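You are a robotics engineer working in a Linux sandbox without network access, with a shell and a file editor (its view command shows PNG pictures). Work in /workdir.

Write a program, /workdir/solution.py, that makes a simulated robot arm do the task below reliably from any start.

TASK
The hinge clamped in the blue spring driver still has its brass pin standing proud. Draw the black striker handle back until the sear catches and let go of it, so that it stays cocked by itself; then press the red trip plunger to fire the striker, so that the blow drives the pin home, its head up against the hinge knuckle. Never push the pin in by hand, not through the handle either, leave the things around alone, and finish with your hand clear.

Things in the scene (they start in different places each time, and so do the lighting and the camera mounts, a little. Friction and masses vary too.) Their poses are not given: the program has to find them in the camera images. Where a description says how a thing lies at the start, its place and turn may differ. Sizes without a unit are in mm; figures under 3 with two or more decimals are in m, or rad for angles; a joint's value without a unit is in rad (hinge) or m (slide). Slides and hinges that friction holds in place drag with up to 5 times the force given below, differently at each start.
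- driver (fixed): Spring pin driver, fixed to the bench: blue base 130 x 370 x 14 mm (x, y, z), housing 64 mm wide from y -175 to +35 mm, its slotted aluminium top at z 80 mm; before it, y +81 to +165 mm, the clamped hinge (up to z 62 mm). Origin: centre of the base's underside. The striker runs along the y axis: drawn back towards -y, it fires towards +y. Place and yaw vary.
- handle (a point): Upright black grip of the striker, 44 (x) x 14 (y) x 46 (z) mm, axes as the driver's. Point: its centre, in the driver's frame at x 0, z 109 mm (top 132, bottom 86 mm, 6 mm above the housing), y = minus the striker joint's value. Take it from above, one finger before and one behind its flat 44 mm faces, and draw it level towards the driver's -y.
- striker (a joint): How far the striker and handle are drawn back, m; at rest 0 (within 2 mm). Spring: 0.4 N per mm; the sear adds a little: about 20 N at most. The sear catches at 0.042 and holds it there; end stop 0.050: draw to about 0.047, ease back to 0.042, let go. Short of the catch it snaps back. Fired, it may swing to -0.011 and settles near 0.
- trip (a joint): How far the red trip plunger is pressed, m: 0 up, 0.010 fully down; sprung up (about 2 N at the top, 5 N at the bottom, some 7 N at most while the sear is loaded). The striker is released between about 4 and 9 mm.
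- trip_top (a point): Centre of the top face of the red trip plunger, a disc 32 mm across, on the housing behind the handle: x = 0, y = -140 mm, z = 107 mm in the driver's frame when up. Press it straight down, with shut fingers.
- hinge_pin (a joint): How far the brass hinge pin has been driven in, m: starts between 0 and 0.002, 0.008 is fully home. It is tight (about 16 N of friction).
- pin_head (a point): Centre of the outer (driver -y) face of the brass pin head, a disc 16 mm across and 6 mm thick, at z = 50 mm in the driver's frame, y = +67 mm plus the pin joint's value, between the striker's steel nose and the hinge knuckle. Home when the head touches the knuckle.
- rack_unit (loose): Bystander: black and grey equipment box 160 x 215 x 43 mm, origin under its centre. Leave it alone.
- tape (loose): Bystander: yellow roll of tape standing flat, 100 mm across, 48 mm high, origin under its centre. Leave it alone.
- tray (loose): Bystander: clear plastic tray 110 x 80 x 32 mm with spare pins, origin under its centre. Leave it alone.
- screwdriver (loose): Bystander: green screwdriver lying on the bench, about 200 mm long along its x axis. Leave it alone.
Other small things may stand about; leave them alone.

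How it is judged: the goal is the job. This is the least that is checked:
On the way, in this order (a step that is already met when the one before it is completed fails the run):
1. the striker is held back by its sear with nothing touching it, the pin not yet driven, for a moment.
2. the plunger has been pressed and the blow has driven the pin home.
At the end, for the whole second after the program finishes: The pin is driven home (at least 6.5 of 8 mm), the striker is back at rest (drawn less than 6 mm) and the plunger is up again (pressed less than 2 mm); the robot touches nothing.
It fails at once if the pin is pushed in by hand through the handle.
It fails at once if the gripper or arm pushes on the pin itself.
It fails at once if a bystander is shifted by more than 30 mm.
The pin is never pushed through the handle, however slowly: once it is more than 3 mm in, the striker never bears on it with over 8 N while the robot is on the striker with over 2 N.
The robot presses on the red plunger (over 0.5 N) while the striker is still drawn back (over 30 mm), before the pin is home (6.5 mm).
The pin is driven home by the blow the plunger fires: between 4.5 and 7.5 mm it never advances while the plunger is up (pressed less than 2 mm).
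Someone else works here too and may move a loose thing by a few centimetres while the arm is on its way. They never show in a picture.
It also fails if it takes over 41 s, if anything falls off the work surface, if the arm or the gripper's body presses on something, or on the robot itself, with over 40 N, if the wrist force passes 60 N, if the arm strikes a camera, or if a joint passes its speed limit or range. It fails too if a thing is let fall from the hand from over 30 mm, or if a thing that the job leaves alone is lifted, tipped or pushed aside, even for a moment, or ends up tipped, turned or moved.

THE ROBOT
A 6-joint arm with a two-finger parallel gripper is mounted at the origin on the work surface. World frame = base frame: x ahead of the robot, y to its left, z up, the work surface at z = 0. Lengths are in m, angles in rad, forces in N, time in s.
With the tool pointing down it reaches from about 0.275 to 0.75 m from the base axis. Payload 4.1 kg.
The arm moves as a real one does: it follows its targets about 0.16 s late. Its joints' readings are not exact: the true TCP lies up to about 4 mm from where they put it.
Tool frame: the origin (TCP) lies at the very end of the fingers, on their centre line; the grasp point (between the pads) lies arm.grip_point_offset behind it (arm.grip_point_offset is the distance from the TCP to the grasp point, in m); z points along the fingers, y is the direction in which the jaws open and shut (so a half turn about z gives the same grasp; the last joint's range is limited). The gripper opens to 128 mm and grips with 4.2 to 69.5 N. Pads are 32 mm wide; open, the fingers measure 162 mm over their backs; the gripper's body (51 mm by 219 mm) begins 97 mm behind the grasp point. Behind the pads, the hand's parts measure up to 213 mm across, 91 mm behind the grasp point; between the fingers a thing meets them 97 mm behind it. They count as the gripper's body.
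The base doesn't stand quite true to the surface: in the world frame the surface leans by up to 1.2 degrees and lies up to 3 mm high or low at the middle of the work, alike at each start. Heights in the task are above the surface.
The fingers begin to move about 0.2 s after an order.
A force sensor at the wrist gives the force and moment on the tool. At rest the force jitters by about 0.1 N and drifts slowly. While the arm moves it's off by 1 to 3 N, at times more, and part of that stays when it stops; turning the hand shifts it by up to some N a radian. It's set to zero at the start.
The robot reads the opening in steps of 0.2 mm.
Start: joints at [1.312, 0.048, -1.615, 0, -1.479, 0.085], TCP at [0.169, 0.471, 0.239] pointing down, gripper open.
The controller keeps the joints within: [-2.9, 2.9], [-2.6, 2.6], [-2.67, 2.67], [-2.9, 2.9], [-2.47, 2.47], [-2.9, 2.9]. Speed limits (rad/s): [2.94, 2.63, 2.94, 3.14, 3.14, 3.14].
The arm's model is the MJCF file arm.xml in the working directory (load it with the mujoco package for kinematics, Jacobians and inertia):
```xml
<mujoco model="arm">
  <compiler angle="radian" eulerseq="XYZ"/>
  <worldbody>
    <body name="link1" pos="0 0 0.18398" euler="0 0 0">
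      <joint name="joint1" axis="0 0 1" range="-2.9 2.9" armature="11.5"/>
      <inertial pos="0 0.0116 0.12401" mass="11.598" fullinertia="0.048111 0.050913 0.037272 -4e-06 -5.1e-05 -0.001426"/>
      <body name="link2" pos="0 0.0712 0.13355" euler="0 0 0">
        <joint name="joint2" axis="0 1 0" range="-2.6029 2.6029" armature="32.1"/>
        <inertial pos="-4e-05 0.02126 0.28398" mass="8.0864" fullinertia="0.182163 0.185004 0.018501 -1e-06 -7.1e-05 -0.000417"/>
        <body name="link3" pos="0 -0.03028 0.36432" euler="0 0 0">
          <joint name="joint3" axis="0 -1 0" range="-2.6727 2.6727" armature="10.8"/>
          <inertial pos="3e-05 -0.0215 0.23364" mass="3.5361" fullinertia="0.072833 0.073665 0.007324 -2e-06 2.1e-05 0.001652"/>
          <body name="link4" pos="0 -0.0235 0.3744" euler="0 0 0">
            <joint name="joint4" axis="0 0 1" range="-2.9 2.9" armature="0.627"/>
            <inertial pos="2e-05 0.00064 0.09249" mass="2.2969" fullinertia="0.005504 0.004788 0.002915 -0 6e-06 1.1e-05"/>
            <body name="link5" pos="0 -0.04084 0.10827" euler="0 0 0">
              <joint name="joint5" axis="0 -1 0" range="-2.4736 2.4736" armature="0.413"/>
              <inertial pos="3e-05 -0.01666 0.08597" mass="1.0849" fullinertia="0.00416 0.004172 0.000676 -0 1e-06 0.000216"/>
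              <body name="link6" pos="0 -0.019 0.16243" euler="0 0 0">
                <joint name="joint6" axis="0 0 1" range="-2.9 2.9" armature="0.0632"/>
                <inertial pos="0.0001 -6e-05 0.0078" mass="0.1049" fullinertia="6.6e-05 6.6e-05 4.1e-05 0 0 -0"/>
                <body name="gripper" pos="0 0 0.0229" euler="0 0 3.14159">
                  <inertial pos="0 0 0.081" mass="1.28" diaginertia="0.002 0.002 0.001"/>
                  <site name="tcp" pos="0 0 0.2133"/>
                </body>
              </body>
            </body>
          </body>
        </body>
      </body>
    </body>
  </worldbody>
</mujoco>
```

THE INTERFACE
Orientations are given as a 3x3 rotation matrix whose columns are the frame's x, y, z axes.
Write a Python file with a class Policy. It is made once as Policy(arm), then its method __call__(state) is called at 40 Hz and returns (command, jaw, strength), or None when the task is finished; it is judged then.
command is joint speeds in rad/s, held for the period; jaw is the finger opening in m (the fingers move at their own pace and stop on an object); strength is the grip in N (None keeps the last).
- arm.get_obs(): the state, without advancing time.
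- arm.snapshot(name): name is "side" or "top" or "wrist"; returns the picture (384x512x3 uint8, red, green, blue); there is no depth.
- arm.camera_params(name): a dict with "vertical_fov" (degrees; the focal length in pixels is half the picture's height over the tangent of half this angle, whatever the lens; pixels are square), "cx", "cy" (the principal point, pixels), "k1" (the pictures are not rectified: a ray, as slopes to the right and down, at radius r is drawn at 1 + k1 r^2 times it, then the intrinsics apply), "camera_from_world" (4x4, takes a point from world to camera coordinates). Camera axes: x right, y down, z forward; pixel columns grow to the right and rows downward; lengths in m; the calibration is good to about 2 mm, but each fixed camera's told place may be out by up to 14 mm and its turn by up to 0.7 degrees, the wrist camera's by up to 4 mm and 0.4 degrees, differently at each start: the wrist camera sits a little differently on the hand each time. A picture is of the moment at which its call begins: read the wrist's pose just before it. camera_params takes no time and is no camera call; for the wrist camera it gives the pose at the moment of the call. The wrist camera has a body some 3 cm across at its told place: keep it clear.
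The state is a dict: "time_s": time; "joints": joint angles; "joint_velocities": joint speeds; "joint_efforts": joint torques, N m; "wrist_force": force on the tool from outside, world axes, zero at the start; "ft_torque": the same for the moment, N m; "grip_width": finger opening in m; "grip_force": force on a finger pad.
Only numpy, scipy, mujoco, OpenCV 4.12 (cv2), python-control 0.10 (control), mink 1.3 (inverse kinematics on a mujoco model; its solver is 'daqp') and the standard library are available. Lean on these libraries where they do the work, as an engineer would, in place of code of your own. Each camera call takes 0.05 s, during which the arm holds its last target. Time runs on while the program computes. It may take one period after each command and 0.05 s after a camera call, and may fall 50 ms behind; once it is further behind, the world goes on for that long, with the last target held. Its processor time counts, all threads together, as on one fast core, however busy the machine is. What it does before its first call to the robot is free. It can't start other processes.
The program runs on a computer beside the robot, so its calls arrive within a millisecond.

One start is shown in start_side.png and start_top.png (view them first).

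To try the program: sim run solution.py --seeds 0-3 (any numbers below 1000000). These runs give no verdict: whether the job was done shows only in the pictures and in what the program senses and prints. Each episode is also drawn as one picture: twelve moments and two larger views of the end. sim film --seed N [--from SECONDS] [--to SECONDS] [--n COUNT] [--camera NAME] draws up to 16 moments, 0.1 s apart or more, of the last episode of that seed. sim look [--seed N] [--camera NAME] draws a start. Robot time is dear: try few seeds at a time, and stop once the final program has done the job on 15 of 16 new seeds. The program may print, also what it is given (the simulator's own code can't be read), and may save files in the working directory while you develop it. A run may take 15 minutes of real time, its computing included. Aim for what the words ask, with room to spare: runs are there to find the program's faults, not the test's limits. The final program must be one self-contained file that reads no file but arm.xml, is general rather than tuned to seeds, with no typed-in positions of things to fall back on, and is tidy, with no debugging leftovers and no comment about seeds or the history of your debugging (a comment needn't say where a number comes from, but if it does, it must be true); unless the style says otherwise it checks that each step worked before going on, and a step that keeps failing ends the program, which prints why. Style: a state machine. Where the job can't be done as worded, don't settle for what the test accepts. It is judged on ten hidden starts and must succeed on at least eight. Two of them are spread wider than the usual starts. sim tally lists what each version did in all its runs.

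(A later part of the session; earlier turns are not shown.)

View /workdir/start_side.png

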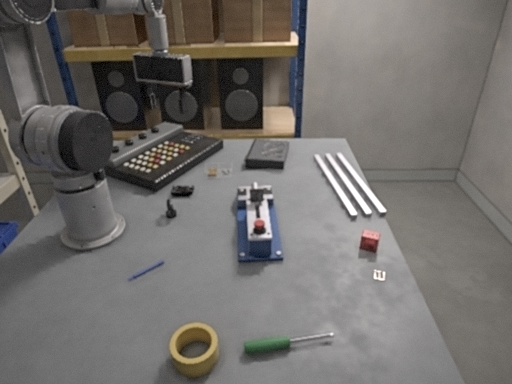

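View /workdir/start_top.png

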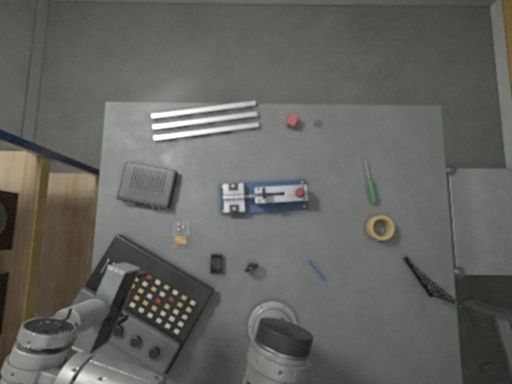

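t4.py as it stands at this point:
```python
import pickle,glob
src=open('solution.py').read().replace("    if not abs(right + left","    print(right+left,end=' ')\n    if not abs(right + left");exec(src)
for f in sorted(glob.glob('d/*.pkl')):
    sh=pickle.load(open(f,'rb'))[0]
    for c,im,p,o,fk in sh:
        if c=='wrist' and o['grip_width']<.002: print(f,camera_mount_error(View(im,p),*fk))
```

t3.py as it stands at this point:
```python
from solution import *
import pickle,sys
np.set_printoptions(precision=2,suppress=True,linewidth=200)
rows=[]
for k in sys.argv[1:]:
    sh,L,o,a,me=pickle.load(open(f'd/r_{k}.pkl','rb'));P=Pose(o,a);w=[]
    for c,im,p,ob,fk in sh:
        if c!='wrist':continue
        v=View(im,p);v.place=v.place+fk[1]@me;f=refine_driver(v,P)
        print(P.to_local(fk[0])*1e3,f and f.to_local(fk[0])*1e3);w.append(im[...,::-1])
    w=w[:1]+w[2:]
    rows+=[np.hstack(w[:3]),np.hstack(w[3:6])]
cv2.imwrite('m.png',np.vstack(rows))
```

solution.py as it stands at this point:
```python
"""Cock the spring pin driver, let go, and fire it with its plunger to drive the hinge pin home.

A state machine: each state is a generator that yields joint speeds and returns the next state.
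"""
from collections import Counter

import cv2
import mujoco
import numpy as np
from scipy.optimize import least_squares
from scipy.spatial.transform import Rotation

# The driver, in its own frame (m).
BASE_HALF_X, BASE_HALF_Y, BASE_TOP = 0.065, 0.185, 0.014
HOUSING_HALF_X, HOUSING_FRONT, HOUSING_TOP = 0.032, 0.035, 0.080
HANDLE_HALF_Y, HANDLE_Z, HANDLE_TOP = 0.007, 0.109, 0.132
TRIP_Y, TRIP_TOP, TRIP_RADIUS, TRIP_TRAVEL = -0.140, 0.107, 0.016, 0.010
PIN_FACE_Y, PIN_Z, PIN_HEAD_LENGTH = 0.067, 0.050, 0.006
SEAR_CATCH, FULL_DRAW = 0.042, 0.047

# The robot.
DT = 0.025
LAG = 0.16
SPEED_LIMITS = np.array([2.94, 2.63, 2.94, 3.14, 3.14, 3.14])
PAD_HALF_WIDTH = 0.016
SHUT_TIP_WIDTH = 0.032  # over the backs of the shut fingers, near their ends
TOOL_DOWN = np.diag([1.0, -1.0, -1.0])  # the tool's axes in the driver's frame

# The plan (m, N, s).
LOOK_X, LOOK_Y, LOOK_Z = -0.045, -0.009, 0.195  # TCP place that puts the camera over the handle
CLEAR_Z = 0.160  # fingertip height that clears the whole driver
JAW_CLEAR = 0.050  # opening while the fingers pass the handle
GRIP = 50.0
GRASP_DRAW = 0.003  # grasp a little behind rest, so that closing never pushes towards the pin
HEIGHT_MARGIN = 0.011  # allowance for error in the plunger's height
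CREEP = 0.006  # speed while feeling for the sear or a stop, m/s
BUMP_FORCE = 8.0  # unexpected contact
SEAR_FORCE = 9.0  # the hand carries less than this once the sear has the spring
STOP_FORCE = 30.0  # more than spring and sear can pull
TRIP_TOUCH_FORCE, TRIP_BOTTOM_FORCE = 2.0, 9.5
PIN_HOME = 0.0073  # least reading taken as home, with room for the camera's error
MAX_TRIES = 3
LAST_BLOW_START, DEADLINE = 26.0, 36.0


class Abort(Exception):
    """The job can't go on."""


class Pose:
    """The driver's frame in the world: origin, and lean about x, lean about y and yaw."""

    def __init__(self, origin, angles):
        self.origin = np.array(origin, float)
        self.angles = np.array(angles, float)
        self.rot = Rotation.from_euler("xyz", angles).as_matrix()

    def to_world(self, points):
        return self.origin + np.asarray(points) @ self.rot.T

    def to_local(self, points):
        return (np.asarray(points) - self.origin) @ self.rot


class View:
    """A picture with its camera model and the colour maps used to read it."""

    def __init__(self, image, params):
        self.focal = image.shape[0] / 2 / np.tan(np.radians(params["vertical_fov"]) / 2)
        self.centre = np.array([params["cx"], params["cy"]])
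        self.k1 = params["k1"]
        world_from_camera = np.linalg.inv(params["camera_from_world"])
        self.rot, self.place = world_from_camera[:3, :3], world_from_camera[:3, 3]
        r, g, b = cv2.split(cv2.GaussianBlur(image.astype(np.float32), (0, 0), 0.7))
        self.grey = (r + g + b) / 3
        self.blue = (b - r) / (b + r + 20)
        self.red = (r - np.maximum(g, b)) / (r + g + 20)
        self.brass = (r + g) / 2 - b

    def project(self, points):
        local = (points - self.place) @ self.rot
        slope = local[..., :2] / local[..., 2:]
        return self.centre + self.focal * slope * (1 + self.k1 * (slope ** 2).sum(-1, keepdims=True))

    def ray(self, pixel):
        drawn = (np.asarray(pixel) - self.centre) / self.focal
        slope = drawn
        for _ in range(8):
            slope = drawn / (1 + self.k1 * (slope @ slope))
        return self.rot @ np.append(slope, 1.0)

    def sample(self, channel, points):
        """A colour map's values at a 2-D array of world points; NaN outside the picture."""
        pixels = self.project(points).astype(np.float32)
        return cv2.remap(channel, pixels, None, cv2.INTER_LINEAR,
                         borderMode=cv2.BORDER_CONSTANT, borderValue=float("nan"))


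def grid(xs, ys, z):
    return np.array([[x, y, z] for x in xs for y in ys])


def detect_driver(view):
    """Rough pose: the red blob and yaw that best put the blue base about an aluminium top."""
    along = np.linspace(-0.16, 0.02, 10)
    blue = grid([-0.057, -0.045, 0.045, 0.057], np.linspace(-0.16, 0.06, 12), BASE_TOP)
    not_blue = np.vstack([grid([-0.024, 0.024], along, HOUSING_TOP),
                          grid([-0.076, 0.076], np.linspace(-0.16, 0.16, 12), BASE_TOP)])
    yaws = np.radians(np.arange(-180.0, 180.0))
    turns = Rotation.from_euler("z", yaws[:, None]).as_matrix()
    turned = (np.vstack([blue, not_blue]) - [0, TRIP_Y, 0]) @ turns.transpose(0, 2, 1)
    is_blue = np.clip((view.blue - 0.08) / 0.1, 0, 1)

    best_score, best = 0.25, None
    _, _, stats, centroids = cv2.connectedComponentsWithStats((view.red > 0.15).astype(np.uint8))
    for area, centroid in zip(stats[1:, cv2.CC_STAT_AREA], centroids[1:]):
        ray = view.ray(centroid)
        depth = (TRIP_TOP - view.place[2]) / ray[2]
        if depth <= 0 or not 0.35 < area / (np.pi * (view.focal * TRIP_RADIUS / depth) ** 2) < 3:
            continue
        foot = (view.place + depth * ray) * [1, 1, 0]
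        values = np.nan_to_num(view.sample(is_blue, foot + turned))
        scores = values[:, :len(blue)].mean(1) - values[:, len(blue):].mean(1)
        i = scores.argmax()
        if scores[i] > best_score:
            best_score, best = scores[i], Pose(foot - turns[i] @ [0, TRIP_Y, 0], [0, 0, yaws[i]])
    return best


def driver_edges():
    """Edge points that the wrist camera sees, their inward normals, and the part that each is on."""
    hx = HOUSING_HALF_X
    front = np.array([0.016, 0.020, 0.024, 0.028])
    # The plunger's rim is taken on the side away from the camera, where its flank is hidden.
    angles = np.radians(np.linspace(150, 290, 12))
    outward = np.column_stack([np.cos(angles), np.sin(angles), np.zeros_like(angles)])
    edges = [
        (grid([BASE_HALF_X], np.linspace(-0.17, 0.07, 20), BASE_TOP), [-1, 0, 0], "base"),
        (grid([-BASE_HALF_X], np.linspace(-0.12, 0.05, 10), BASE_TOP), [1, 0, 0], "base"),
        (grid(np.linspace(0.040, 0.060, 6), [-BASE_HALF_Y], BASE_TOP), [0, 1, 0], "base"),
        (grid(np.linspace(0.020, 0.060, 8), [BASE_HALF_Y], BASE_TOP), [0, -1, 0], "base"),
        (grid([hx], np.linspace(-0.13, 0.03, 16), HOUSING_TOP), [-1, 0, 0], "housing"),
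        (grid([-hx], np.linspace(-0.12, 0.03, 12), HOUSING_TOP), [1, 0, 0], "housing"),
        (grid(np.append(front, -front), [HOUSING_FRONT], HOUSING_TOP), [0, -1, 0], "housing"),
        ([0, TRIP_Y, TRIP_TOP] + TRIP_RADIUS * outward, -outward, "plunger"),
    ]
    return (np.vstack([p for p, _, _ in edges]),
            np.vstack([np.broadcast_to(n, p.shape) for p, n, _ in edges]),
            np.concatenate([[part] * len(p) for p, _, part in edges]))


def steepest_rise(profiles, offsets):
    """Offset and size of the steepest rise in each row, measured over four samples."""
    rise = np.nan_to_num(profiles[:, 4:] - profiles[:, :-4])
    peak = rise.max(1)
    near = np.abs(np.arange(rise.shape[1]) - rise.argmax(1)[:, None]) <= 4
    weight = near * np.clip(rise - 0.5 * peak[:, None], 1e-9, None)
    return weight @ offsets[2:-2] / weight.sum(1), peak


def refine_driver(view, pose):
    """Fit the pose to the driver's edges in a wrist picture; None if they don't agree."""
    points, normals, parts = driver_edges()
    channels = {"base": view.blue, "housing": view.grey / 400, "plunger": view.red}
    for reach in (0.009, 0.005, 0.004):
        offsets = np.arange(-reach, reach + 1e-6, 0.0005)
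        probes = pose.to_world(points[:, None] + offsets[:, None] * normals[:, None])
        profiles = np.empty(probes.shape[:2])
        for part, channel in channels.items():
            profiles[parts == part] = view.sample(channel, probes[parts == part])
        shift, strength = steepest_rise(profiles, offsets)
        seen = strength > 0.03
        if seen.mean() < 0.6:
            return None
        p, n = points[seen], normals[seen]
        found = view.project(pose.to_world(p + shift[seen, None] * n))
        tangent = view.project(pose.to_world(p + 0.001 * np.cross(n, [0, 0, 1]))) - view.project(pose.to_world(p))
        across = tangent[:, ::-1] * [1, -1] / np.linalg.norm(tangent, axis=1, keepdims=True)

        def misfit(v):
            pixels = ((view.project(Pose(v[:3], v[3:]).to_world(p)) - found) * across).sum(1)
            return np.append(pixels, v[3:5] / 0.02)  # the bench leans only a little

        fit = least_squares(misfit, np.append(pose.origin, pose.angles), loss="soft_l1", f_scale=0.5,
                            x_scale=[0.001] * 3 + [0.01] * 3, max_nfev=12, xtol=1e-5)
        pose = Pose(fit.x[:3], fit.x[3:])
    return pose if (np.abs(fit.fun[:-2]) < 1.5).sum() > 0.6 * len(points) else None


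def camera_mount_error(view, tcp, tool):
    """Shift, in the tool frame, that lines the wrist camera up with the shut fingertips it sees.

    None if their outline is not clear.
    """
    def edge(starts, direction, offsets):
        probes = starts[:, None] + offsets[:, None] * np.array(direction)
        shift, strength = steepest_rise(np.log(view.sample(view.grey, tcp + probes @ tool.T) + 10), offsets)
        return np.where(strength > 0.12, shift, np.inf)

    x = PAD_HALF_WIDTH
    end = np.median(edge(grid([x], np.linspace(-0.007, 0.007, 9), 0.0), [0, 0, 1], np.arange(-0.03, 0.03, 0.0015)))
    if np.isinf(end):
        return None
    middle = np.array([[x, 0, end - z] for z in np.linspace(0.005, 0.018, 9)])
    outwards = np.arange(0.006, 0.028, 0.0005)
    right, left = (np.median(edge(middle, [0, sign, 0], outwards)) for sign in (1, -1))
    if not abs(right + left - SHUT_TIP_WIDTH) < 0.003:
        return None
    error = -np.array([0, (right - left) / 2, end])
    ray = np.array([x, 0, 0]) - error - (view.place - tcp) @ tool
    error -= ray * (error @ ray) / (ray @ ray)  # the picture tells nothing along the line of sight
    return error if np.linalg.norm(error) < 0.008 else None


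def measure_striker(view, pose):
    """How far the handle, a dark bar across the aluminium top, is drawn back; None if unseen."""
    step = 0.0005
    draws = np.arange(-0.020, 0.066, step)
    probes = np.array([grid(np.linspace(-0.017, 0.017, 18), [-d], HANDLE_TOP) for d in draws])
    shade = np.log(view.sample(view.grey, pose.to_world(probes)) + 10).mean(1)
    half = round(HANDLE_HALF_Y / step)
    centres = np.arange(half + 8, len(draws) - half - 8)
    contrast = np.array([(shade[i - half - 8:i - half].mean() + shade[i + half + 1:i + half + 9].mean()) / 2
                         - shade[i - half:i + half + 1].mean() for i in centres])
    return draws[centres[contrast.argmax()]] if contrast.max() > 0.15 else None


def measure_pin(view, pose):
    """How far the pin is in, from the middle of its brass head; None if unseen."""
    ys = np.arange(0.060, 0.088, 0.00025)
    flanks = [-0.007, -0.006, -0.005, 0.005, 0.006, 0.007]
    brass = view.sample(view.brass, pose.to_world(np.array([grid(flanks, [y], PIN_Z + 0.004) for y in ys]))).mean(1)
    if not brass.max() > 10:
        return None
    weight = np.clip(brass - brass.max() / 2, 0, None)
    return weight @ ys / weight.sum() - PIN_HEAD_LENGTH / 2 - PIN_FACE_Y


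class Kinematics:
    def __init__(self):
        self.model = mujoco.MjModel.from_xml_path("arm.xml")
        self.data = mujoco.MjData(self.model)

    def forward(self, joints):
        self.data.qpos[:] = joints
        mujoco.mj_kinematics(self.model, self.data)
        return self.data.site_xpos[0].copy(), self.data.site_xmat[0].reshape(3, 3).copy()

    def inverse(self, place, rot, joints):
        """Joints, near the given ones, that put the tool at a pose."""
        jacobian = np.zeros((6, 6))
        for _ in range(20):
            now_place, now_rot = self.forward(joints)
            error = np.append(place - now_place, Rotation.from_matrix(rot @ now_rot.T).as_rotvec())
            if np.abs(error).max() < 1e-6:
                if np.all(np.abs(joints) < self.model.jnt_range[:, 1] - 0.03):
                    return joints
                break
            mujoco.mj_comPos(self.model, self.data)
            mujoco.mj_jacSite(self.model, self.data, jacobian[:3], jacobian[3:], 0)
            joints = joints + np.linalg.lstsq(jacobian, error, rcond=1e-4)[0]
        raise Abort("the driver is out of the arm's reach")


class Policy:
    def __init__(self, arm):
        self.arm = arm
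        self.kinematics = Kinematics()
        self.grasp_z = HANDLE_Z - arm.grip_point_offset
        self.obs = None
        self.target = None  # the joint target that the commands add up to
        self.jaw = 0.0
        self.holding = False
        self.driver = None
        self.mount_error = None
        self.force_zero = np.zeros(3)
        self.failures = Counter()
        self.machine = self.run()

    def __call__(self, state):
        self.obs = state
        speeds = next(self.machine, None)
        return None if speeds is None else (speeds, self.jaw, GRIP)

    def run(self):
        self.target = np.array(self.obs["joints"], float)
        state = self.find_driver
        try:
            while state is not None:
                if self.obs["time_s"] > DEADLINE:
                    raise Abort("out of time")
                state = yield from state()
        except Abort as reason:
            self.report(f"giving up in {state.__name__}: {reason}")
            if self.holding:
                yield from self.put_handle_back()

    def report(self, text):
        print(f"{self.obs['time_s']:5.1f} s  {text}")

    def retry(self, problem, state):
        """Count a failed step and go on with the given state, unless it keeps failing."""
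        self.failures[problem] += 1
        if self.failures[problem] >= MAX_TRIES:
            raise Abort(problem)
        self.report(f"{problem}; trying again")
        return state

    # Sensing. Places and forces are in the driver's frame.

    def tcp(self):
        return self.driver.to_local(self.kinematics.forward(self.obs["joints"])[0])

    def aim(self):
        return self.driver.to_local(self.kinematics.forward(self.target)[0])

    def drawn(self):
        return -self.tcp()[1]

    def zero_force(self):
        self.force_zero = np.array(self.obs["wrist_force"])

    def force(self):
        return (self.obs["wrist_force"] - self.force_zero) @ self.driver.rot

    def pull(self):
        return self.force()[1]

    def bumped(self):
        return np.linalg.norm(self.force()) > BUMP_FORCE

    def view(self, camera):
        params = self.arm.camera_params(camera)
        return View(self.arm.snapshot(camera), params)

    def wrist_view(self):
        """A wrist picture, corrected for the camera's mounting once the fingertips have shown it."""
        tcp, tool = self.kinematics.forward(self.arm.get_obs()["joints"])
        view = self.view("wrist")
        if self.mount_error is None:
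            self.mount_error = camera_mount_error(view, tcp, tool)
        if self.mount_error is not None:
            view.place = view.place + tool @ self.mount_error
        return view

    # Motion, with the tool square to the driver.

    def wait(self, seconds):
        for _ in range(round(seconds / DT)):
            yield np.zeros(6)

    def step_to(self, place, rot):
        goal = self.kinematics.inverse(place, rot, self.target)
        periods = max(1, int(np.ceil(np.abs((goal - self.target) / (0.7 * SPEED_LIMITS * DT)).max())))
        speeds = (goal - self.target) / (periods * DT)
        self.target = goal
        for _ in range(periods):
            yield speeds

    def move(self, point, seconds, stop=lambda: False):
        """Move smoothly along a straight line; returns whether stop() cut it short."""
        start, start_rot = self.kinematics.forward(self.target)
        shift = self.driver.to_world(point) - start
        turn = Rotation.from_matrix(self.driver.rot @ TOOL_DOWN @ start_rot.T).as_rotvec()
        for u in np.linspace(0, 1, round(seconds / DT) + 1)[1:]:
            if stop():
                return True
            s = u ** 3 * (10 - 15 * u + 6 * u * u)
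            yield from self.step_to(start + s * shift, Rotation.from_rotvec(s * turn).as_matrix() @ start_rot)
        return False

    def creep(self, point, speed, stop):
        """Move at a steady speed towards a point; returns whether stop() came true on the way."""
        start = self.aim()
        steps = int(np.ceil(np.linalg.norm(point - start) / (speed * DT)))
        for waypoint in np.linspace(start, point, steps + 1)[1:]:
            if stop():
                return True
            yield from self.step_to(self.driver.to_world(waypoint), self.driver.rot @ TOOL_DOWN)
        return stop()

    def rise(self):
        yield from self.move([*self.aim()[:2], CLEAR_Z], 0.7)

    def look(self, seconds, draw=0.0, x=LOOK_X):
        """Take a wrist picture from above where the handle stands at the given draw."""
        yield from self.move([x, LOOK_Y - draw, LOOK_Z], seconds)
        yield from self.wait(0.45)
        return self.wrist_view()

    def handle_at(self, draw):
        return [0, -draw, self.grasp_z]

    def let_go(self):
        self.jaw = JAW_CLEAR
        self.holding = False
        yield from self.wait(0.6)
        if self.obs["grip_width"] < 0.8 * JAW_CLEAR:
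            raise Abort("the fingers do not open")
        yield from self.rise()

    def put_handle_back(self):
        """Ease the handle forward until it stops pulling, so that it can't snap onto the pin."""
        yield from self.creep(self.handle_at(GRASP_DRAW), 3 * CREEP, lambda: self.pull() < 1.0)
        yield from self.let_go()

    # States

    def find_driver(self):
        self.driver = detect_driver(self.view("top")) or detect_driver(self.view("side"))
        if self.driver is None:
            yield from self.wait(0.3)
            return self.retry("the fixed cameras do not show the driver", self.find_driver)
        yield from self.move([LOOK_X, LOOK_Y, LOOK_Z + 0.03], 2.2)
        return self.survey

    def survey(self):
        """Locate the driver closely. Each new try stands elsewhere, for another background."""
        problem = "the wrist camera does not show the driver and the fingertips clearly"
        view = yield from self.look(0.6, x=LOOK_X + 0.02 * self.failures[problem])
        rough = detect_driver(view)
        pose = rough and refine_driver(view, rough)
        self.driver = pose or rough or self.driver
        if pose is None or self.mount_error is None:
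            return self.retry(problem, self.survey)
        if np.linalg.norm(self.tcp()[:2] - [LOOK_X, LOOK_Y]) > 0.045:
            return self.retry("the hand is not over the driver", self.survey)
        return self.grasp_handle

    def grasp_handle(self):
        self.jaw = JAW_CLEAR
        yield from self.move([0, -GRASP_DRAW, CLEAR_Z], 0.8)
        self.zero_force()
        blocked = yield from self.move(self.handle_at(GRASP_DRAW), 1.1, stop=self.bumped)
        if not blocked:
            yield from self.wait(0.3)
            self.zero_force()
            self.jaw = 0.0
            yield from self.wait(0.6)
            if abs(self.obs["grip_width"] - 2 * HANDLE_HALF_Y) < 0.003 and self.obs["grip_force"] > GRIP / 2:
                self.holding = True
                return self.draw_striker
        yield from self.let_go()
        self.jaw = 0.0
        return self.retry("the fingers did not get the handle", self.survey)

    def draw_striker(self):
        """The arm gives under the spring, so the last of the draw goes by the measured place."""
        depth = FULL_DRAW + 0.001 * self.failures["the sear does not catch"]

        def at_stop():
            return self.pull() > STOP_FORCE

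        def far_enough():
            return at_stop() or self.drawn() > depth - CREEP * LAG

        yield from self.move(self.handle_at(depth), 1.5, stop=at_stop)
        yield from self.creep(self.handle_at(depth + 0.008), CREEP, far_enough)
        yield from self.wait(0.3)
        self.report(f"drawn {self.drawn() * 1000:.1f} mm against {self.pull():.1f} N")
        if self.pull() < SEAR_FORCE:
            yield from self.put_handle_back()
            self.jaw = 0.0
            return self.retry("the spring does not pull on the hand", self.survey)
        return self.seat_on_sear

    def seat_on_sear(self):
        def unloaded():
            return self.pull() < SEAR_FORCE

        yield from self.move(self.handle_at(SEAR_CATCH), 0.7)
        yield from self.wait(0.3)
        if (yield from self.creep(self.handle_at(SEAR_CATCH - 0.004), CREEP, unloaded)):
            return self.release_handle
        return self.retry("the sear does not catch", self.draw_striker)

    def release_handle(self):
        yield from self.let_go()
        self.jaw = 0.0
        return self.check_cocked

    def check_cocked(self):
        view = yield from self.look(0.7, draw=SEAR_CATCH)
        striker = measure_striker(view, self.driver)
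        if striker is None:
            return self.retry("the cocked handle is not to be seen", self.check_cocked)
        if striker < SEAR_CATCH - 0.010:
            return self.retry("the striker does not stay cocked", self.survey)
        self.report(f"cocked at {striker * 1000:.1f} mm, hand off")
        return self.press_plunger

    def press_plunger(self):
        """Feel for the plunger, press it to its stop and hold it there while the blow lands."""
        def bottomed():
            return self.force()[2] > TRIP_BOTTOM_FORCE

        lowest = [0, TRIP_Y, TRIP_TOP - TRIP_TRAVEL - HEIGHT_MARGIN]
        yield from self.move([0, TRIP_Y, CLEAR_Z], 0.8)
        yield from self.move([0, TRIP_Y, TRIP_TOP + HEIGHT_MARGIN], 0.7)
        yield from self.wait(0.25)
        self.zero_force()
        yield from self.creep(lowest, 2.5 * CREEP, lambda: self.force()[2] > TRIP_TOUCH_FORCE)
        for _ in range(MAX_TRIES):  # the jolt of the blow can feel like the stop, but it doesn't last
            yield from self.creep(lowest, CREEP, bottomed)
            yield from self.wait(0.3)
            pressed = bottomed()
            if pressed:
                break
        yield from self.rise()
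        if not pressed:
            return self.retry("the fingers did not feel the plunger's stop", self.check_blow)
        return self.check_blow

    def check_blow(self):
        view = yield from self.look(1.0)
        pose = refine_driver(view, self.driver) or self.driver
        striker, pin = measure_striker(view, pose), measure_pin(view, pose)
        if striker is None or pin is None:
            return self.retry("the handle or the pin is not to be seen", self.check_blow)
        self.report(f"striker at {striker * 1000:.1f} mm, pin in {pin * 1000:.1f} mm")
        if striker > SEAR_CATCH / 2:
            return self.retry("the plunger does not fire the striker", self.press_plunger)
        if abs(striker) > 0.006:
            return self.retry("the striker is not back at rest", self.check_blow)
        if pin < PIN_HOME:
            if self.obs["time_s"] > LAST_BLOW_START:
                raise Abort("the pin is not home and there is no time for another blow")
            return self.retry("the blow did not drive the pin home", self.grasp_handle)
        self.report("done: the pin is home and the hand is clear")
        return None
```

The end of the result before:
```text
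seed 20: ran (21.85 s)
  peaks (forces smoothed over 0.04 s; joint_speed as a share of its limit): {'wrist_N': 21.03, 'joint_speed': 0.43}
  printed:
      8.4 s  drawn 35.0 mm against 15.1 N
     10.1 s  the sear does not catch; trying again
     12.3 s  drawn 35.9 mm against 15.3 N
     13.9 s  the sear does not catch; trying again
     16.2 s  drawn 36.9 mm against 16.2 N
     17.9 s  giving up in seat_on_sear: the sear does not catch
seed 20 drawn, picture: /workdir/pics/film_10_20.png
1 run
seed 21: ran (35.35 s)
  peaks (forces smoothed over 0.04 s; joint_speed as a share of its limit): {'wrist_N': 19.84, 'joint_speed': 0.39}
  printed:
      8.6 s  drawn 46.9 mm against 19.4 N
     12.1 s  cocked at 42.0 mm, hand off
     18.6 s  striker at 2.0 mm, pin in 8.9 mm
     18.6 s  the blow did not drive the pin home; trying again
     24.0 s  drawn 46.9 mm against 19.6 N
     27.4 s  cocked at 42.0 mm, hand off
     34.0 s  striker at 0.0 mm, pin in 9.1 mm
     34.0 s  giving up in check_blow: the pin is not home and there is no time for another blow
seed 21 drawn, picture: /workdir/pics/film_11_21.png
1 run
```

```bash
cd /workdir; sed -i 's/LAST_BLOW_START, DEADLINE = 26.0, 36.0/LAST_BLOW_START, DEADLINE = 24.0, 39.0/' solution.py; sed -n 1,60p solution.py; sim run solution.py --seeds 100-107
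```

```text
"""Cock the spring pin driver, let go, and fire it with its plunger to drive the hinge pin home.

A state machine: each state is a generator that yields joint speeds and returns the next state.
"""
from collections import Counter

import cv2
import mujoco
import numpy as np
from scipy.optimize import least_squares
from scipy.spatial.transform import Rotation

# The driver, in its own frame (m).
BASE_HALF_X, BASE_HALF_Y, BASE_TOP = 0.065, 0.185, 0.014
HOUSING_HALF_X, HOUSING_FRONT, HOUSING_TOP = 0.032, 0.035, 0.080
HANDLE_HALF_Y, HANDLE_Z, HANDLE_TOP = 0.007, 0.109, 0.132
TRIP_Y, TRIP_TOP, TRIP_RADIUS, TRIP_TRAVEL = -0.140, 0.107, 0.016, 0.010
PIN_FACE_Y, PIN_Z, PIN_HEAD_LENGTH = 0.067, 0.050, 0.006
SEAR_CATCH, FULL_DRAW = 0.042, 0.047

# The robot.
DT = 0.025
LAG = 0.16
SPEED_LIMITS = np.array([2.94, 2.63, 2.94, 3.14, 3.14, 3.14])
PAD_HALF_WIDTH = 0.016
SHUT_TIP_WIDTH = 0.032  # over the backs of the shut fingers, near their ends
TOOL_DOWN = np.diag([1.0, -1.0, -1.0])  # the tool's axes in the driver's frame

# The plan (m, N, s).
LOOK_X, LOOK_Y, LOOK_Z = -0.045, -0.009, 0.195  # TCP place that puts the camera over the handle
CLEAR_Z = 0.160  # fingertip height that clears the whole driver
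JAW_CLEAR = 0.050  # opening while the fingers pass the handle
GRIP = 50.0
GRASP_DRAW = 0.003  # grasp a little behind rest, so that closing never pushes towards the pin
HEIGHT_MARGIN = 0.011  # allowance for error in the plunger's height
CREEP = 0.006  # speed while feeling for the sear or a stop, m/s
BUMP_FORCE = 8.0  # unexpected contact
SEAR_FORCE = 9.0  # the hand carries less than this once the sear has the spring
STOP_FORCE = 30.0  # more than spring and sear can pull
TRIP_TOUCH_FORCE, TRIP_BOTTOM_FORCE = 2.0, 9.5
PIN_HOME = 0.0073  # least reading taken as home, with room for the camera's error
MAX_TRIES = 3
LAST_BLOW_START, DEADLINE = 24.0, 39.0


class Abort(Exception):
    """The job can't go on."""


class Pose:
    """The driver's frame in the world: origin, and lean about x, lean about y and yaw."""

    def __init__(self, origin, angles):
        self.origin = np.array(origin, float)
        self.angles = np.array(angles, float)
        self.rot = Rotation.from_euler("xyz", angles).as_matrix()

    def to_world(self, points):
        return self.origin + np.asarray(points) @ self.rot.T

seed 100: ran (19.75 s)
  peaks (forces smoothed over 0.04 s; joint_speed as a share of its limit): {'wrist_N': 21.02, 'joint_speed': 0.47}
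  printed:
      8.5 s  drawn 46.9 mm against 19.4 N
     12.0 s  cocked at 42.0 mm, hand off
     18.4 s  striker at 0.5 mm, pin in 8.8 mm
     18.4 s  done: the pin is home and the hand is clear
seed 101: ran (19.8 s)
  peaks (forces smoothed over 0.04 s; joint_speed as a share of its limit): {'wrist_N': 24.27, 'joint_speed': 0.41}
  printed:
      8.6 s  drawn 46.8 mm against 19.3 N
     12.0 s  cocked at 41.0 mm, hand off
     18.4 s  striker at 0.0 mm, pin in 8.6 mm
     18.4 s  done: the pin is home and the hand is clear
seed 102: ran (6.9 s)
  peaks (forces smoothed over 0.04 s; joint_speed as a share of its limit): {'wrist_N': 1.05, 'joint_speed': 0.48}
  printed:
      3.4 s  the wrist camera does not show the driver and the fingertips clearly; trying again
      4.5 s  the wrist camera does not show the driver and the fingertips clearly; trying again
      5.5 s  giving up in survey: the wrist camera does not show the driver and the fingertips clearly
seed 103: ran (19.6 s)
  peaks (forces smoothed over 0.04 s; joint_speed as a share of its limit): {'wrist_N': 23.83, 'joint_speed': 0.54}
  printed:
      8.4 s  drawn 46.9 mm against 19.1 N
     11.8 s  cocked at 41.5 mm, hand off
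     18.2 s  striker at 1.0 mm, pin in 8.8 mm
     18.2 s  done: the pin is home and the hand is clear
seed 104: ran (22.02 s)
  peaks (forces smoothed over 0.04 s; joint_speed as a share of its limit): {'wrist_N': 21.06, 'joint_speed': 0.42}
  printed:
      3.3 s  the wrist camera does not show the driver and the fingertips clearly; trying again
      4.4 s  the wrist camera does not show the driver and the fingertips clearly; trying again
     10.8 s  drawn 47.0 mm against 19.6 N
     14.2 s  cocked at 41.0 mm, hand off
     20.7 s  striker at 0.5 mm, pin in 8.4 mm
     20.7 s  done: the pin is home and the hand is clear
seed 105: ran (21.92 s)
  peaks (forces smoothed over 0.04 s; joint_speed as a share of its limit): {'wrist_N': 24.08, 'joint_speed': 0.29}
  printed:
      3.3 s  the wrist camera does not show the driver and the fingertips clearly; trying again
      4.4 s  the wrist camera does not show the driver and the fingertips clearly; trying again
     10.7 s  drawn 46.9 mm against 19.2 N
     14.1 s  cocked at 41.5 mm, hand off
     20.6 s  striker at 1.5 mm, pin in 8.8 mm
     20.6 s  done: the pin is home and the hand is clear
seed 106: ran (19.67 s)
  peaks (forces smoothed over 0.04 s; joint_speed as a share of its limit): {'wrist_N': 23.84, 'joint_speed': 0.44}
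  printed:
      8.4 s  drawn 47.0 mm against 18.7 N
     11.8 s  cocked at 42.5 mm, hand off
     18.3 s  striker at 2.0 mm, pin in 8.9 mm
     18.3 s  done: the pin is home and the hand is clear
seed 107: ran (19.95 s)
  peaks (forces smoothed over 0.04 s; joint_speed as a share of its limit): {'wrist_N': 28.09, 'joint_speed': 0.37}
  printed:
      8.6 s  drawn 46.9 mm against 18.9 N
     12.0 s  cocked at 41.5 mm, hand off
     18.6 s  striker at 0.5 mm, pin in 8.9 mm
     18.6 s  done: the pin is home and the hand is clear
seed 100 drawn, picture: /workdir/pics/film_19_100.png
seed 101 drawn, picture: /workdir/pics/film_19_101.png
seed 102 drawn, picture: /workdir/pics/film_19_102.png
seed 103 drawn, picture: /workdir/pics/film_19_103.png
seed 104 drawn, picture: /workdir/pics/film_19_104.png
seed 105 drawn, picture: /workdir/pics/film_19_105.png
seed 106 drawn, picture: /workdir/pics/film_19_106.png
seed 107 drawn, picture: /workdir/pics/film_19_107.png
8 run
```

```bash
cd /workdir; cat solution.py hook.py | sed 's/        return self.grasp_handle/        return None/' > dev.py; sim run dev.py --seeds 102,104,105 | grep -e pkl -e ran
cat > t4.py <<'E'
import pickle,glob,sys
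src=open('solution.py').read().replace("    if not abs(right + left","    print('end,r,l',end,right,left,right+left)\n    if not abs(right + left").replace("    return error if","    print(error)\n    return error if");exec(src)
rows=[]
for k in sys.argv[1:]:
    sh=pickle.load(open(f'd/r_{k}.pkl','rb'))[0];w=[]
    for c,im,p,o,fk in sh:
        if c=='wrist' and o['grip_width']<.002:
            v=View(im,p);g=detect_driver(v);print(k,camera_mount_error(v,*fk),g and g.angles,g and refine_driver(v,g));w.append(im[...,::-1])
    rows.append(np.hstack((w*3)[:3]))
cv2.imwrite('m.png',np.vstack(rows))
E
python t4.py 8 9 10
```

View /workdir/m.png

```text
seed 102: ran (6.9 s)
    d/r_10.pkl
seed 104: ran (6.85 s)
    d/r_8.pkl
seed 105: ran (6.85 s)
    d/r_9.pkl
end,r,l -0.00889206199241491 0.014265048510465094 0.01718396050479957 0.031449009015264665
[0.00267803 0.00113228 0.00084522]
8 [0.00267803 0.00113228 0.00084522] None None
end,r,l -0.008536652606266591 0.014305549539052316 0.017134893690390295 0.03144044322944261
[0.00256716 0.00109893 0.0008078 ]
8 [0.00256716 0.00109893 0.0008078 ] None None
end,r,l 0.012366381466198794 inf 0.011952610685011475 inf
8 None [ 0.          0.         -0.54105207] <__main__.Pose object at 0x7fcaae4478f0>
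9 None [0.         0.         0.03490659] <__main__.Pose object at 0x7fcaae447bf0>
end,r,l 0.02549999894555955 inf 0.020443842720199713 inf
9 None [0.         0.         0.08726646] <__main__.Pose object at 0x7fcaae4471d0>
end,r,l -0.0011210637225129922 0.019732259626847933 0.013471335778051914 0.033203595404899845
[ 0.00026681 -0.00318304  0.00028551]
9 [ 0.00026681 -0.00318304  0.00028551] [0.         0.         0.05235988] <__main__.Pose object at 0x7fcaae446ed0>
10 None [ 0.          0.         -0.64577182] <__main__.Pose object at 0x7fcaae447050>
end,r,l 0.02549999916783599 inf inf inf
10 None [ 0.         0.        -0.6981317] <__main__.Pose object at 0x7fcaae4471d0>
end,r,l 0.006048730392013801 0.016097945119634183 0.022699242210700132 0.03879718733033431
10 None [ 0.          0.         -0.68067841] <__main__.Pose object at 0x7fcaae4470b0>
```

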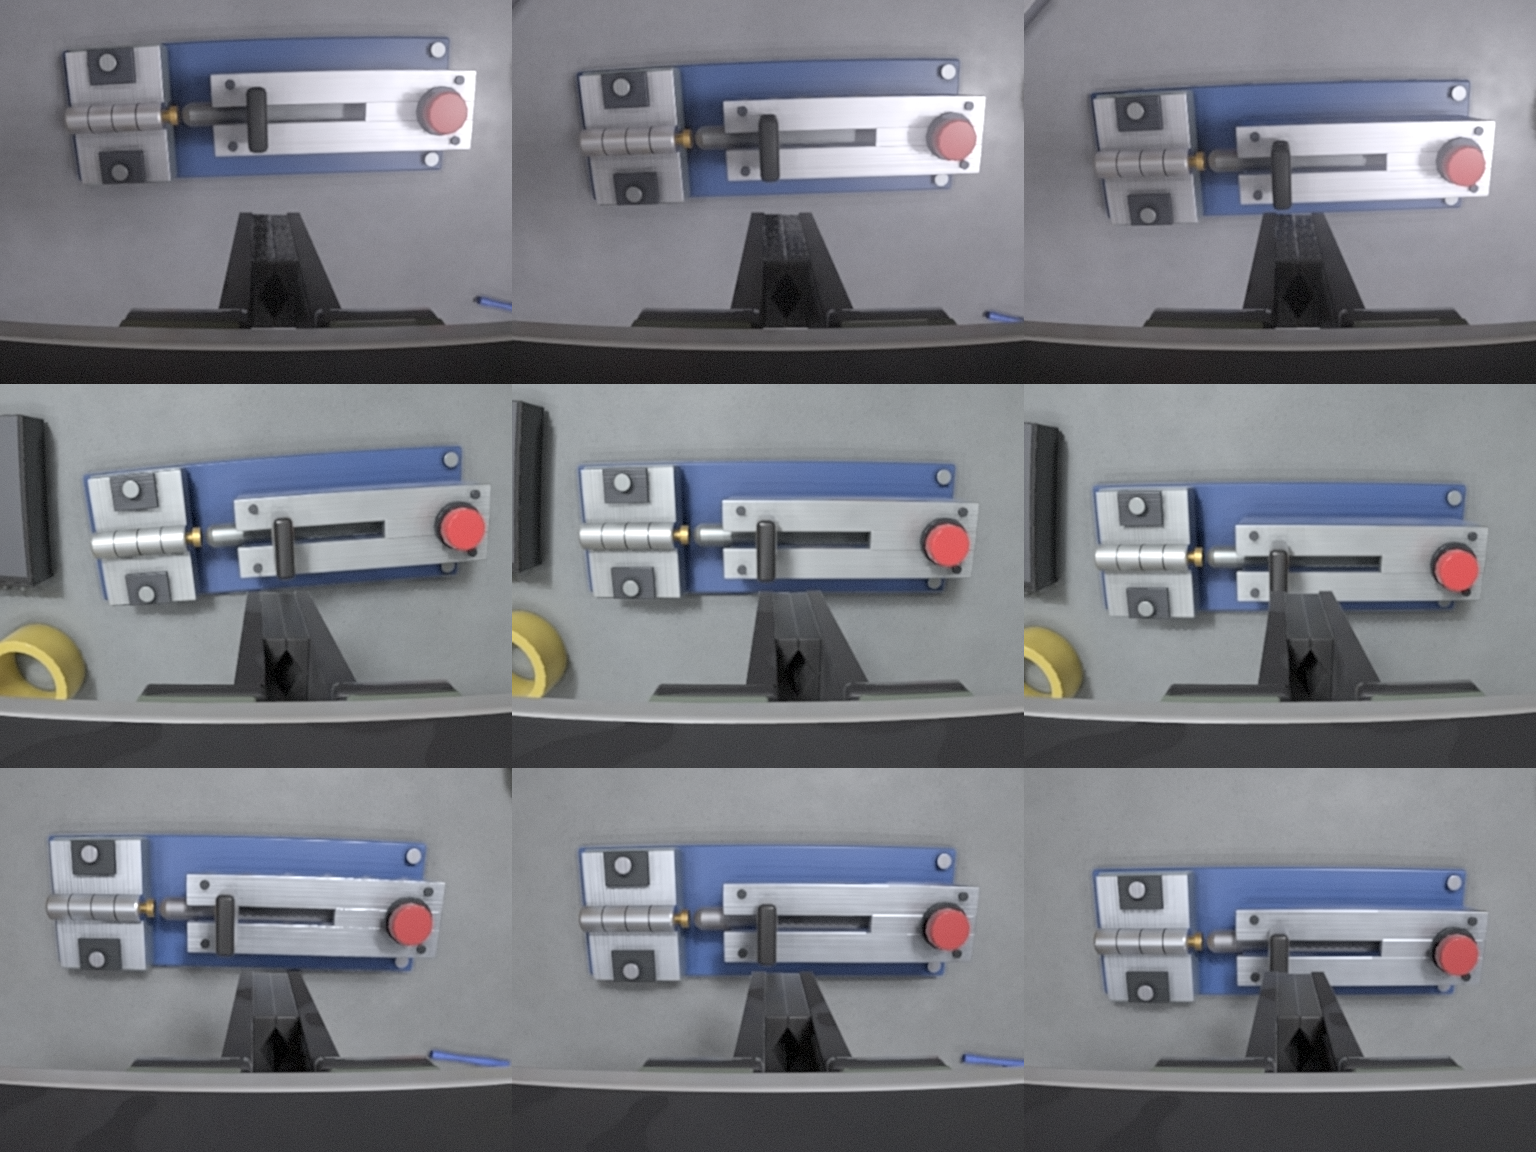

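```bash
cd /workdir; python - <<'E'
s=open('solution.py').read()
def rep(a,b):
    global s
    assert a in s,a
    s=s.replace(a,b)
rep('''def detect_driver(view):''','''def red_blobs(view):
    """Area and centre of each red patch, at several thresholds since glare can wash the red out."""
    for threshold in (0.05, 0.09, 0.15):
        _, _, stats, centroids = cv2.connectedComponentsWithStats((view.red > threshold).astype(np.uint8))
        yield from (blob for blob in zip(stats[1:, cv2.CC_STAT_AREA], centroids[1:]) if blob[0] > 12)


def detect_driver(view):''')
rep('''    _, _, stats, centroids = cv2.connectedComponentsWithStats((view.red > 0.15).astype(np.uint8))
    for area, centroid in zip(stats[1:, cv2.CC_STAT_AREA], centroids[1:]):
''','''    for area, centroid in red_blobs(view):
''')
rep('''        self.grey = (r + g + b) / 3
''','''        self.grey = (r + g + b) / 3
        self.light = np.log(np.maximum(np.maximum(r, g), b) + 10)  # low only on black things
''')
rep("np.log(view.sample(view.grey, tcp + probes @ tool.T) + 10)","view.sample(view.light, tcp + probes @ tool.T)")
rep('''        """A wrist picture, corrected for the camera's mounting once the fingertips have shown it."""
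        tcp, tool = self.kinematics.forward(self.arm.get_obs()["joints"])
        view = self.view("wrist")
        if self.mount_error is None:
            self.mount_error = camera_mount_error(view, tcp, tool)
        if self.mount_error is not None:
            view.place = view.place + tool @ self.mount_error
        return view
''','''        """A wrist picture, corrected for the camera's mounting."""
        _, tool = self.kinematics.forward(self.obs["joints"])
        view = self.view("wrist")
        view.place = view.place + tool @ self.mount_error
        return view
''')
rep('''    def look(self, seconds, draw=0.0, x=LOOK_X):
        """Take a wrist picture from above where the handle stands at the given draw."""
        yield from self.move([x, LOOK_Y - draw, LOOK_Z], seconds)
''','''    def look(self, seconds, draw=0.0):
        """Take a wrist picture from above where the handle stands at the given draw.

        After failed looks the hand stands further back, which shifts glare and shadow.
        """
        yield from self.move([LOOK_X - 0.012 * self.poor_views, LOOK_Y - draw, LOOK_Z], seconds)
''')
rep('''        self.failures = Counter()
''','''        self.failures = Counter()
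        self.poor_views = 0
''')
rep('''    # Sensing. Places''','''    def look_again(self, problem, state):
        self.poor_views = (self.poor_views + 1) % MAX_TRIES
        return self.retry(problem, state)

    # Sensing. Places''')
rep('self.retry("the cocked handle is not','self.look_again("the cocked handle is not')
rep('self.retry("the handle or the pin is not','self.look_again("the handle or the pin is not')
rep('self.retry("the striker is not back','self.look_again("the striker is not back')
a=s.index('        yield from self.move([LOOK_X, LOOK_Y, LOOK_Z + 0.03], 2.2)');b=s.index('        if np.linalg.norm(self.tcp()[:2]')
s=s[:a]+'''        return self.calibrate_camera

    def calibrate_camera(self):
        """See the shut fingertips against the bench beside the driver, at another spot each try."""
        problem = "the wrist camera does not show the fingertips clearly"
        tries = self.failures[problem]
        yield from self.move(CALIBRATION_SPOTS[tries], 1.0 if tries else 2.2)
        yield from self.wait(0.4)
        tcp, tool = self.kinematics.forward(self.obs["joints"])
        self.mount_error = camera_mount_error(self.view("wrist"), tcp, tool)
        if self.mount_error is None:
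            return self.retry(problem, self.calibrate_camera)
        return self.survey

    def survey(self):
        view = yield from self.look(0.8)
        rough = detect_driver(view) or self.driver
        pose = refine_driver(view, rough)
        self.driver = pose or rough
        if pose is None:
            return self.look_again("the wrist camera does not show the driver clearly", self.survey)
'''+s[b:]
rep("CLEAR_Z = 0.160","CALIBRATION_SPOTS = [(-0.08, 0.0, 0.225), (-0.07, -0.07, 0.225), (-0.07, 0.07, 0.225)]\nCLEAR_Z = 0.160")
open('solution.py','w').write(s)
E
cat > t5.py <<'E'
import pickle,glob,time
from solution import *
np.set_printoptions(precision=1,suppress=True,linewidth=200)
for f in sorted(glob.glob('d/r*.pkl')):
    sh=pickle.load(open(f,'rb'))[0]
    for c,im,p,o,fk in sh:
        t=time.process_time();v=View(im,p);g=detect_driver(v);t=time.process_time()-t
        if c=='top': print(f,g.origin*1e3,np.degrees(g.angles[2]),t)
        elif o['grip_width']<.002:
            r=g and refine_driver(v,g);m=camera_mount_error(v,*fk)
            print('    ',m is not None and m*1e3,r and (r.origin*1e3,np.degrees(r.angles),measure_striker(v,r),measure_pin(v,r)),round(t,3))
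K=Kinematics();q0=np.array([0,.048,-1.615,0,-1.479,0])
for z in(.09,.225):
  ok=[]
  for x in np.arange(.15,.9,.01):
    try:K.inverse(np.array([x,0,z]),TOOL_DOWN,q0);ok.append(x)
    except Abort:pass
  print(z,min(ok),max(ok))
E
python t5.py
```

```text
d/r_10.pkl [548.7 -72.2   0. ] -42.0 0.03458934400000002
     False (array([535.8, -79.6,  -1.5]), array([ -0.2,  -1.1, -38.3]), np.float64(-0.0004999999999999831), np.float64(0.002613600297083213)) 0.01
     False (array([536.1, -80. ,  -1.5]), array([ -0.2,  -1.2, -38.3]), np.float64(-0.0009999999999999835), np.float64(0.002635396578115498)) 0.01
     False (array([536. , -80.2,  -1.4]), array([ -0.3,  -1.2, -38.3]), np.float64(-0.0009999999999999835), np.float64(0.002633448599862767)) 0.009
d/r_2.pkl [584.9   4.9   0. ] -6.000000000000001 0.035372477999999985
     [-0.8  0.2 -0.3] (array([594.4,   0.5,  -1.2]), array([-0.3, -0.8, -2.3]), np.float64(1.734723475976807e-17), np.float64(0.0022769818940432673)) 0.01
     [-0.8  0.2 -0.2] (array([594.4,   0.5,  -1.3]), array([-0.2, -0.8, -2.4]), np.float64(1.734723475976807e-17), np.float64(0.008970020264541093)) 0.009
     [-0.8  0.2 -0.2] None 0.004
d/r_3.pkl [439.2 136.4   0. ] 4.0 0.03274780600000016
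     [ 1.3 -0.2  0.4] (array([437.3, 145.6,   1.4]), array([-0.4, -0.5,  5.7]), np.float64(0.0005000000000000178), np.float64(0.002304708873588815)) 0.012
     [ 1.2 -0.1  0.4] (array([437.3, 145.6,   1.6]), array([-0.3, -0.4,  5.7]), np.float64(0.0015000000000000187), np.float64(0.008790461106289393)) 0.011
     [ 1.2 -0.1  0.4] None 0.006
d/r_4.pkl [520.1 -63.6   0. ] -20.0 0.028233990000000153
     [ 3.2 -1.2  1.1] (array([531.6, -66.5,   0.1]), array([ -0.5,  -0.5, -19.5]), np.float64(-0.0004999999999999831), np.float64(0.0026537031588610704)) 0.01
     [ 3.2 -1.2  1.1] (array([530.9, -66.7,  -0.8]), array([ -0.8,  -0.4, -19.4]), np.float64(0.04150000000000005), np.float64(0.0029985796922800123)) 0.009
     [ 3.2 -1.2  1.2] (array([531.6, -66.7,   0.2]), array([ -0.5,  -0.4, -19.6]), np.float64(1.734723475976807e-17), np.float64(0.008762753861060624)) 0.01
d/r_5.pkl [422.7 185.2   0. ] 2.0 0.026571001999999844
     [0.3 0.5 0.1] (array([423.6, 176.2,   1. ]), array([-0.2, -0.7,  3.8]), np.float64(-0.0009999999999999835), np.float64(0.0019993479586079693)) 0.009
     [0.5 0.5 0.1] (array([422.8, 176.4,   1.3]), array([-0.3, -0.5,  3.8]), np.float64(0.04100000000000005), np.float64(0.002055168828706183)) 0.01
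     [0.5 0.5 0.1] (array([423.3, 176.4,   1. ]), array([-0.2, -0.6,  3.8]), np.float64(1.734723475976807e-17), np.float64(0.008420717414849274)) 0.009
d/r_6.pkl [628.3  57.1   0. ] -9.0 0.024473226000000015
     [ 1.2 -2.1  0.5] (array([614.2,  45.6,   3.6]), array([-0.8, -1.1, -6.1]), np.float64(0.0010000000000000182), np.float64(0.0019165296253622344)) 0.009
     [ 1.1 -2.2  0.5] (array([613.7,  45.7,   3.5]), array([-0.9, -0.8, -6.1]), np.float64(0.04300000000000005), np.float64(0.0024586649071771105)) 0.011
     [ 1.1 -2.1  0.5] (array([614.1,  45.4,   3.3]), array([-1. , -0.7, -6.1]), np.float64(0.0015000000000000187), np.float64(0.008491067301182945)) 0.01
d/r_7.pkl [552.2 -97.6   0. ] -23.0 0.035962469
     [2.3 2.9 0.7] (array([553.3, -97. ,   0.1]), array([  0.1,  -0.9, -20.4]), np.float64(0.0005000000000000178), np.float64(0.0012205252337380845)) 0.01
     [2.3 2.9 0.7] (array([552.6, -96.8,   0.3]), array([ -0. ,  -0.9, -20.3]), np.float64(0.04250000000000005), np.float64(0.0014823363061475248)) 0.01
     [2.3 2.9 0.7] (array([553.3, -97. ,   0.1]), array([  0.1,  -0.9, -20.4]), np.float64(0.0015000000000000187), np.float64(0.00876999256225966)) 0.011
d/r_8.pkl [572.8 -36.    0. ] -32.0 0.03185213500000006
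     [2.7 1.1 0.8] (array([584.2, -44.5,   2.8]), array([ -0.2,  -0.9, -30. ]), np.float64(-0.0004999999999999831), np.float64(0.0018673411250299532)) 0.009
     [2.5 1.1 0.8] (array([584.1, -44.6,   2.7]), array([ -0.1,  -1. , -30. ]), np.float64(-0.0004999999999999831), np.float64(0.001853311330270918)) 0.008
     [2.9 1.1 0.9] (array([584. , -44.7,   2.7]), array([ -0.1,  -1.1, -30. ]), np.float64(-0.0004999999999999831), np.float64(0.0018945299468303561)) 0.01
d/r_9.pkl [514.4 148.3   0. ] -1.0 0.028714443000000145
     False (array([499.6, 127.3,   0.8]), array([-0.4, -1.1,  2.4]), np.float64(0.0005000000000000178), np.float64(0.002493840963656374)) 0.011
     False (array([499.3, 127.6,   1. ]), array([-0.3, -1. ,  2.4]), np.float64(0.0005000000000000178), np.float64(0.0023725456519853583)) 0.01
     [ 0.3 -3.2  0.3] (array([499.5, 127.3,   1.1]), array([-0.3, -1. ,  2.3]), np.float64(0.0005000000000000178), np.float64(0.002331300839353165)) 0.009
0.09 0.18000000000000002 0.8300000000000006
0.225 0.15 0.7900000000000006
```

```bash
cd /workdir; cat solution.py hook.py > dev.py; sim run dev.py --seeds 102,104,105 | grep -v drawn,
cat > t4.py <<'E'
import pickle,glob,sys
src=open('solution.py').read().replace("        return np.where(strength","        print(np.round(np.median(strength),2),end=' ')\n        return np.where(strength");exec(src)
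for k in sys.argv[1:]:
    sh=pickle.load(open(f'd/r_{k}.pkl','rb'))[0]
    c,im,p,o,fk=sh[1];print(camera_mount_error(View(im,p),*fk))
E
python t4.py 11 12 13 2 3 4 5 6 7
```

```text
seed 102: ran (20.3 s)
  peaks (forces smoothed over 0.04 s; joint_speed as a share of its limit): {'wrist_N': 20.39, 'joint_speed': 0.42}
  printed:
      9.2 s  drawn 46.9 mm against 19.6 N
     12.6 s  cocked at 40.5 mm, hand off
     18.9 s  striker at 0.0 mm, pin in 9.0 mm
     18.9 s  done: the pin is home and the hand is clear
    d/r_11.pkl
seed 104: ran (20.45 s)
  peaks (forces smoothed over 0.04 s; joint_speed as a share of its limit): {'wrist_N': 21.16, 'joint_speed': 0.4}
  printed:
      9.2 s  drawn 46.9 mm against 19.0 N
     12.7 s  cocked at 41.5 mm, hand off
     19.1 s  striker at 0.5 mm, pin in 8.6 mm
     19.1 s  done: the pin is home and the hand is clear
    d/r_12.pkl
seed 105: ran (20.35 s)
  peaks (forces smoothed over 0.04 s; joint_speed as a share of its limit): {'wrist_N': 23.78, 'joint_speed': 0.27}
  printed:
      9.1 s  drawn 47.0 mm against 19.3 N
     12.6 s  cocked at 42.0 mm, hand off
     19.0 s  striker at 1.5 mm, pin in 8.8 mm
     19.0 s  done: the pin is home and the hand is clear
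    d/r_13.pkl
3 run
0.41 0.64 0.47 [-0.00176658  0.00079374 -0.00057644]
0.52 0.58 0.66 [0.00254409 0.00115106 0.00079799]
0.4 0.47 0.52 [ 9.28973457e-05 -3.43670228e-03  2.50300056e-04]
0.49 0.82 1.04 [-0.00078049  0.00017345 -0.00025217]
0.33 0.59 0.73 [ 0.00129145 -0.00016253  0.00042725]
0.6 0.73 1.02 [ 0.00319512 -0.0012203   0.00113829]
0.45 0.42 0.63 [3.49485345e-04 5.03071621e-04 8.96129754e-05]
0.71 0.66 0.66 [ 0.00118525 -0.00214982  0.00050853]
0.59 0.71 0.66 [0.00231484 0.00288279 0.00067452]
```

```bash
cd /workdir; sim run solution.py --seeds 200-207 | grep -v drawn,
```

```text
seed 200: ran (20.37 s)
  peaks (forces smoothed over 0.04 s; joint_speed as a share of its limit): {'wrist_N': 23.4, 'joint_speed': 0.46}
  printed:
      9.2 s  drawn 46.9 mm against 19.0 N
     12.7 s  cocked at 41.5 mm, hand off
     19.0 s  striker at 0.5 mm, pin in 9.0 mm
     19.0 s  done: the pin is home and the hand is clear
seed 201: ran (20.57 s)
  peaks (forces smoothed over 0.04 s; joint_speed as a share of its limit): {'wrist_N': 20.61, 'joint_speed': 0.34}
  printed:
      9.1 s  drawn 46.9 mm against 19.2 N
     12.6 s  cocked at 41.5 mm, hand off
     19.2 s  striker at 0.5 mm, pin in 8.8 mm
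     19.2 s  done: the pin is home and the hand is clear
seed 202: ran (23.3 s)
  peaks (forces smoothed over 0.04 s; joint_speed as a share of its limit): {'wrist_N': 24.14, 'joint_speed': 0.47}
  printed:
      9.1 s  drawn 46.9 mm against 19.2 N
     12.6 s  cocked at 47.0 mm, hand off
     18.9 s  striker at 6.0 mm, pin in 8.0 mm
     18.9 s  the striker is not back at rest; trying again
     20.4 s  striker at 6.0 mm, pin in 7.9 mm
     20.4 s  the striker is not back at rest; trying again
     21.9 s  striker at 2.0 mm, pin in 7.8 mm
     21.9 s  done: the pin is home and the hand is clear
seed 203: ran (20.02 s)
  peaks (forces smoothed over 0.04 s; joint_speed as a share of its limit): {'wrist_N': 25.42, 'joint_speed': 0.47}
  printed:
      9.1 s  drawn 47.0 mm against 19.3 N
     12.6 s  cocked at 41.5 mm, hand off
     18.7 s  striker at 0.0 mm, pin in 9.0 mm
     18.7 s  done: the pin is home and the hand is clear
seed 204: ran (20.37 s)
  peaks (forces smoothed over 0.04 s; joint_speed as a share of its limit): {'wrist_N': 22.93, 'joint_speed': 0.38}
  printed:
      9.2 s  drawn 46.9 mm against 19.2 N
     12.7 s  cocked at 42.0 mm, hand off
     19.0 s  striker at 1.5 mm, pin in 8.5 mm
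     19.0 s  done: the pin is home and the hand is clear
seed 205: ran (20.95 s)
  peaks (forces smoothed over 0.04 s; joint_speed as a share of its limit): {'wrist_N': 20.21, 'joint_speed': 0.5}
  printed:
      9.2 s  drawn 47.0 mm against 19.1 N
     12.7 s  cocked at 43.0 mm, hand off
     19.6 s  striker at 2.0 mm, pin in 8.3 mm
     19.6 s  done: the pin is home and the hand is clear
seed 206: ran (20.45 s)
  peaks (forces smoothed over 0.04 s; joint_speed as a share of its limit): {'wrist_N': 24.08, 'joint_speed': 0.43}
  printed:
      9.2 s  drawn 46.9 mm against 19.1 N
     12.7 s  cocked at 41.5 mm, hand off
     19.1 s  striker at 0.5 mm, pin in 8.6 mm
     19.1 s  done: the pin is home and the hand is clear
seed 207: ran (20.42 s)
  peaks (forces smoothed over 0.04 s; joint_speed as a share of its limit): {'wrist_N': 22.86, 'joint_speed': 0.31}
  printed:
      9.1 s  drawn 47.0 mm against 19.3 N
     12.6 s  cocked at 41.5 mm, hand off
     19.1 s  striker at 0.5 mm, pin in 8.5 mm
     19.1 s  done: the pin is home and the hand is clear
8 run
```

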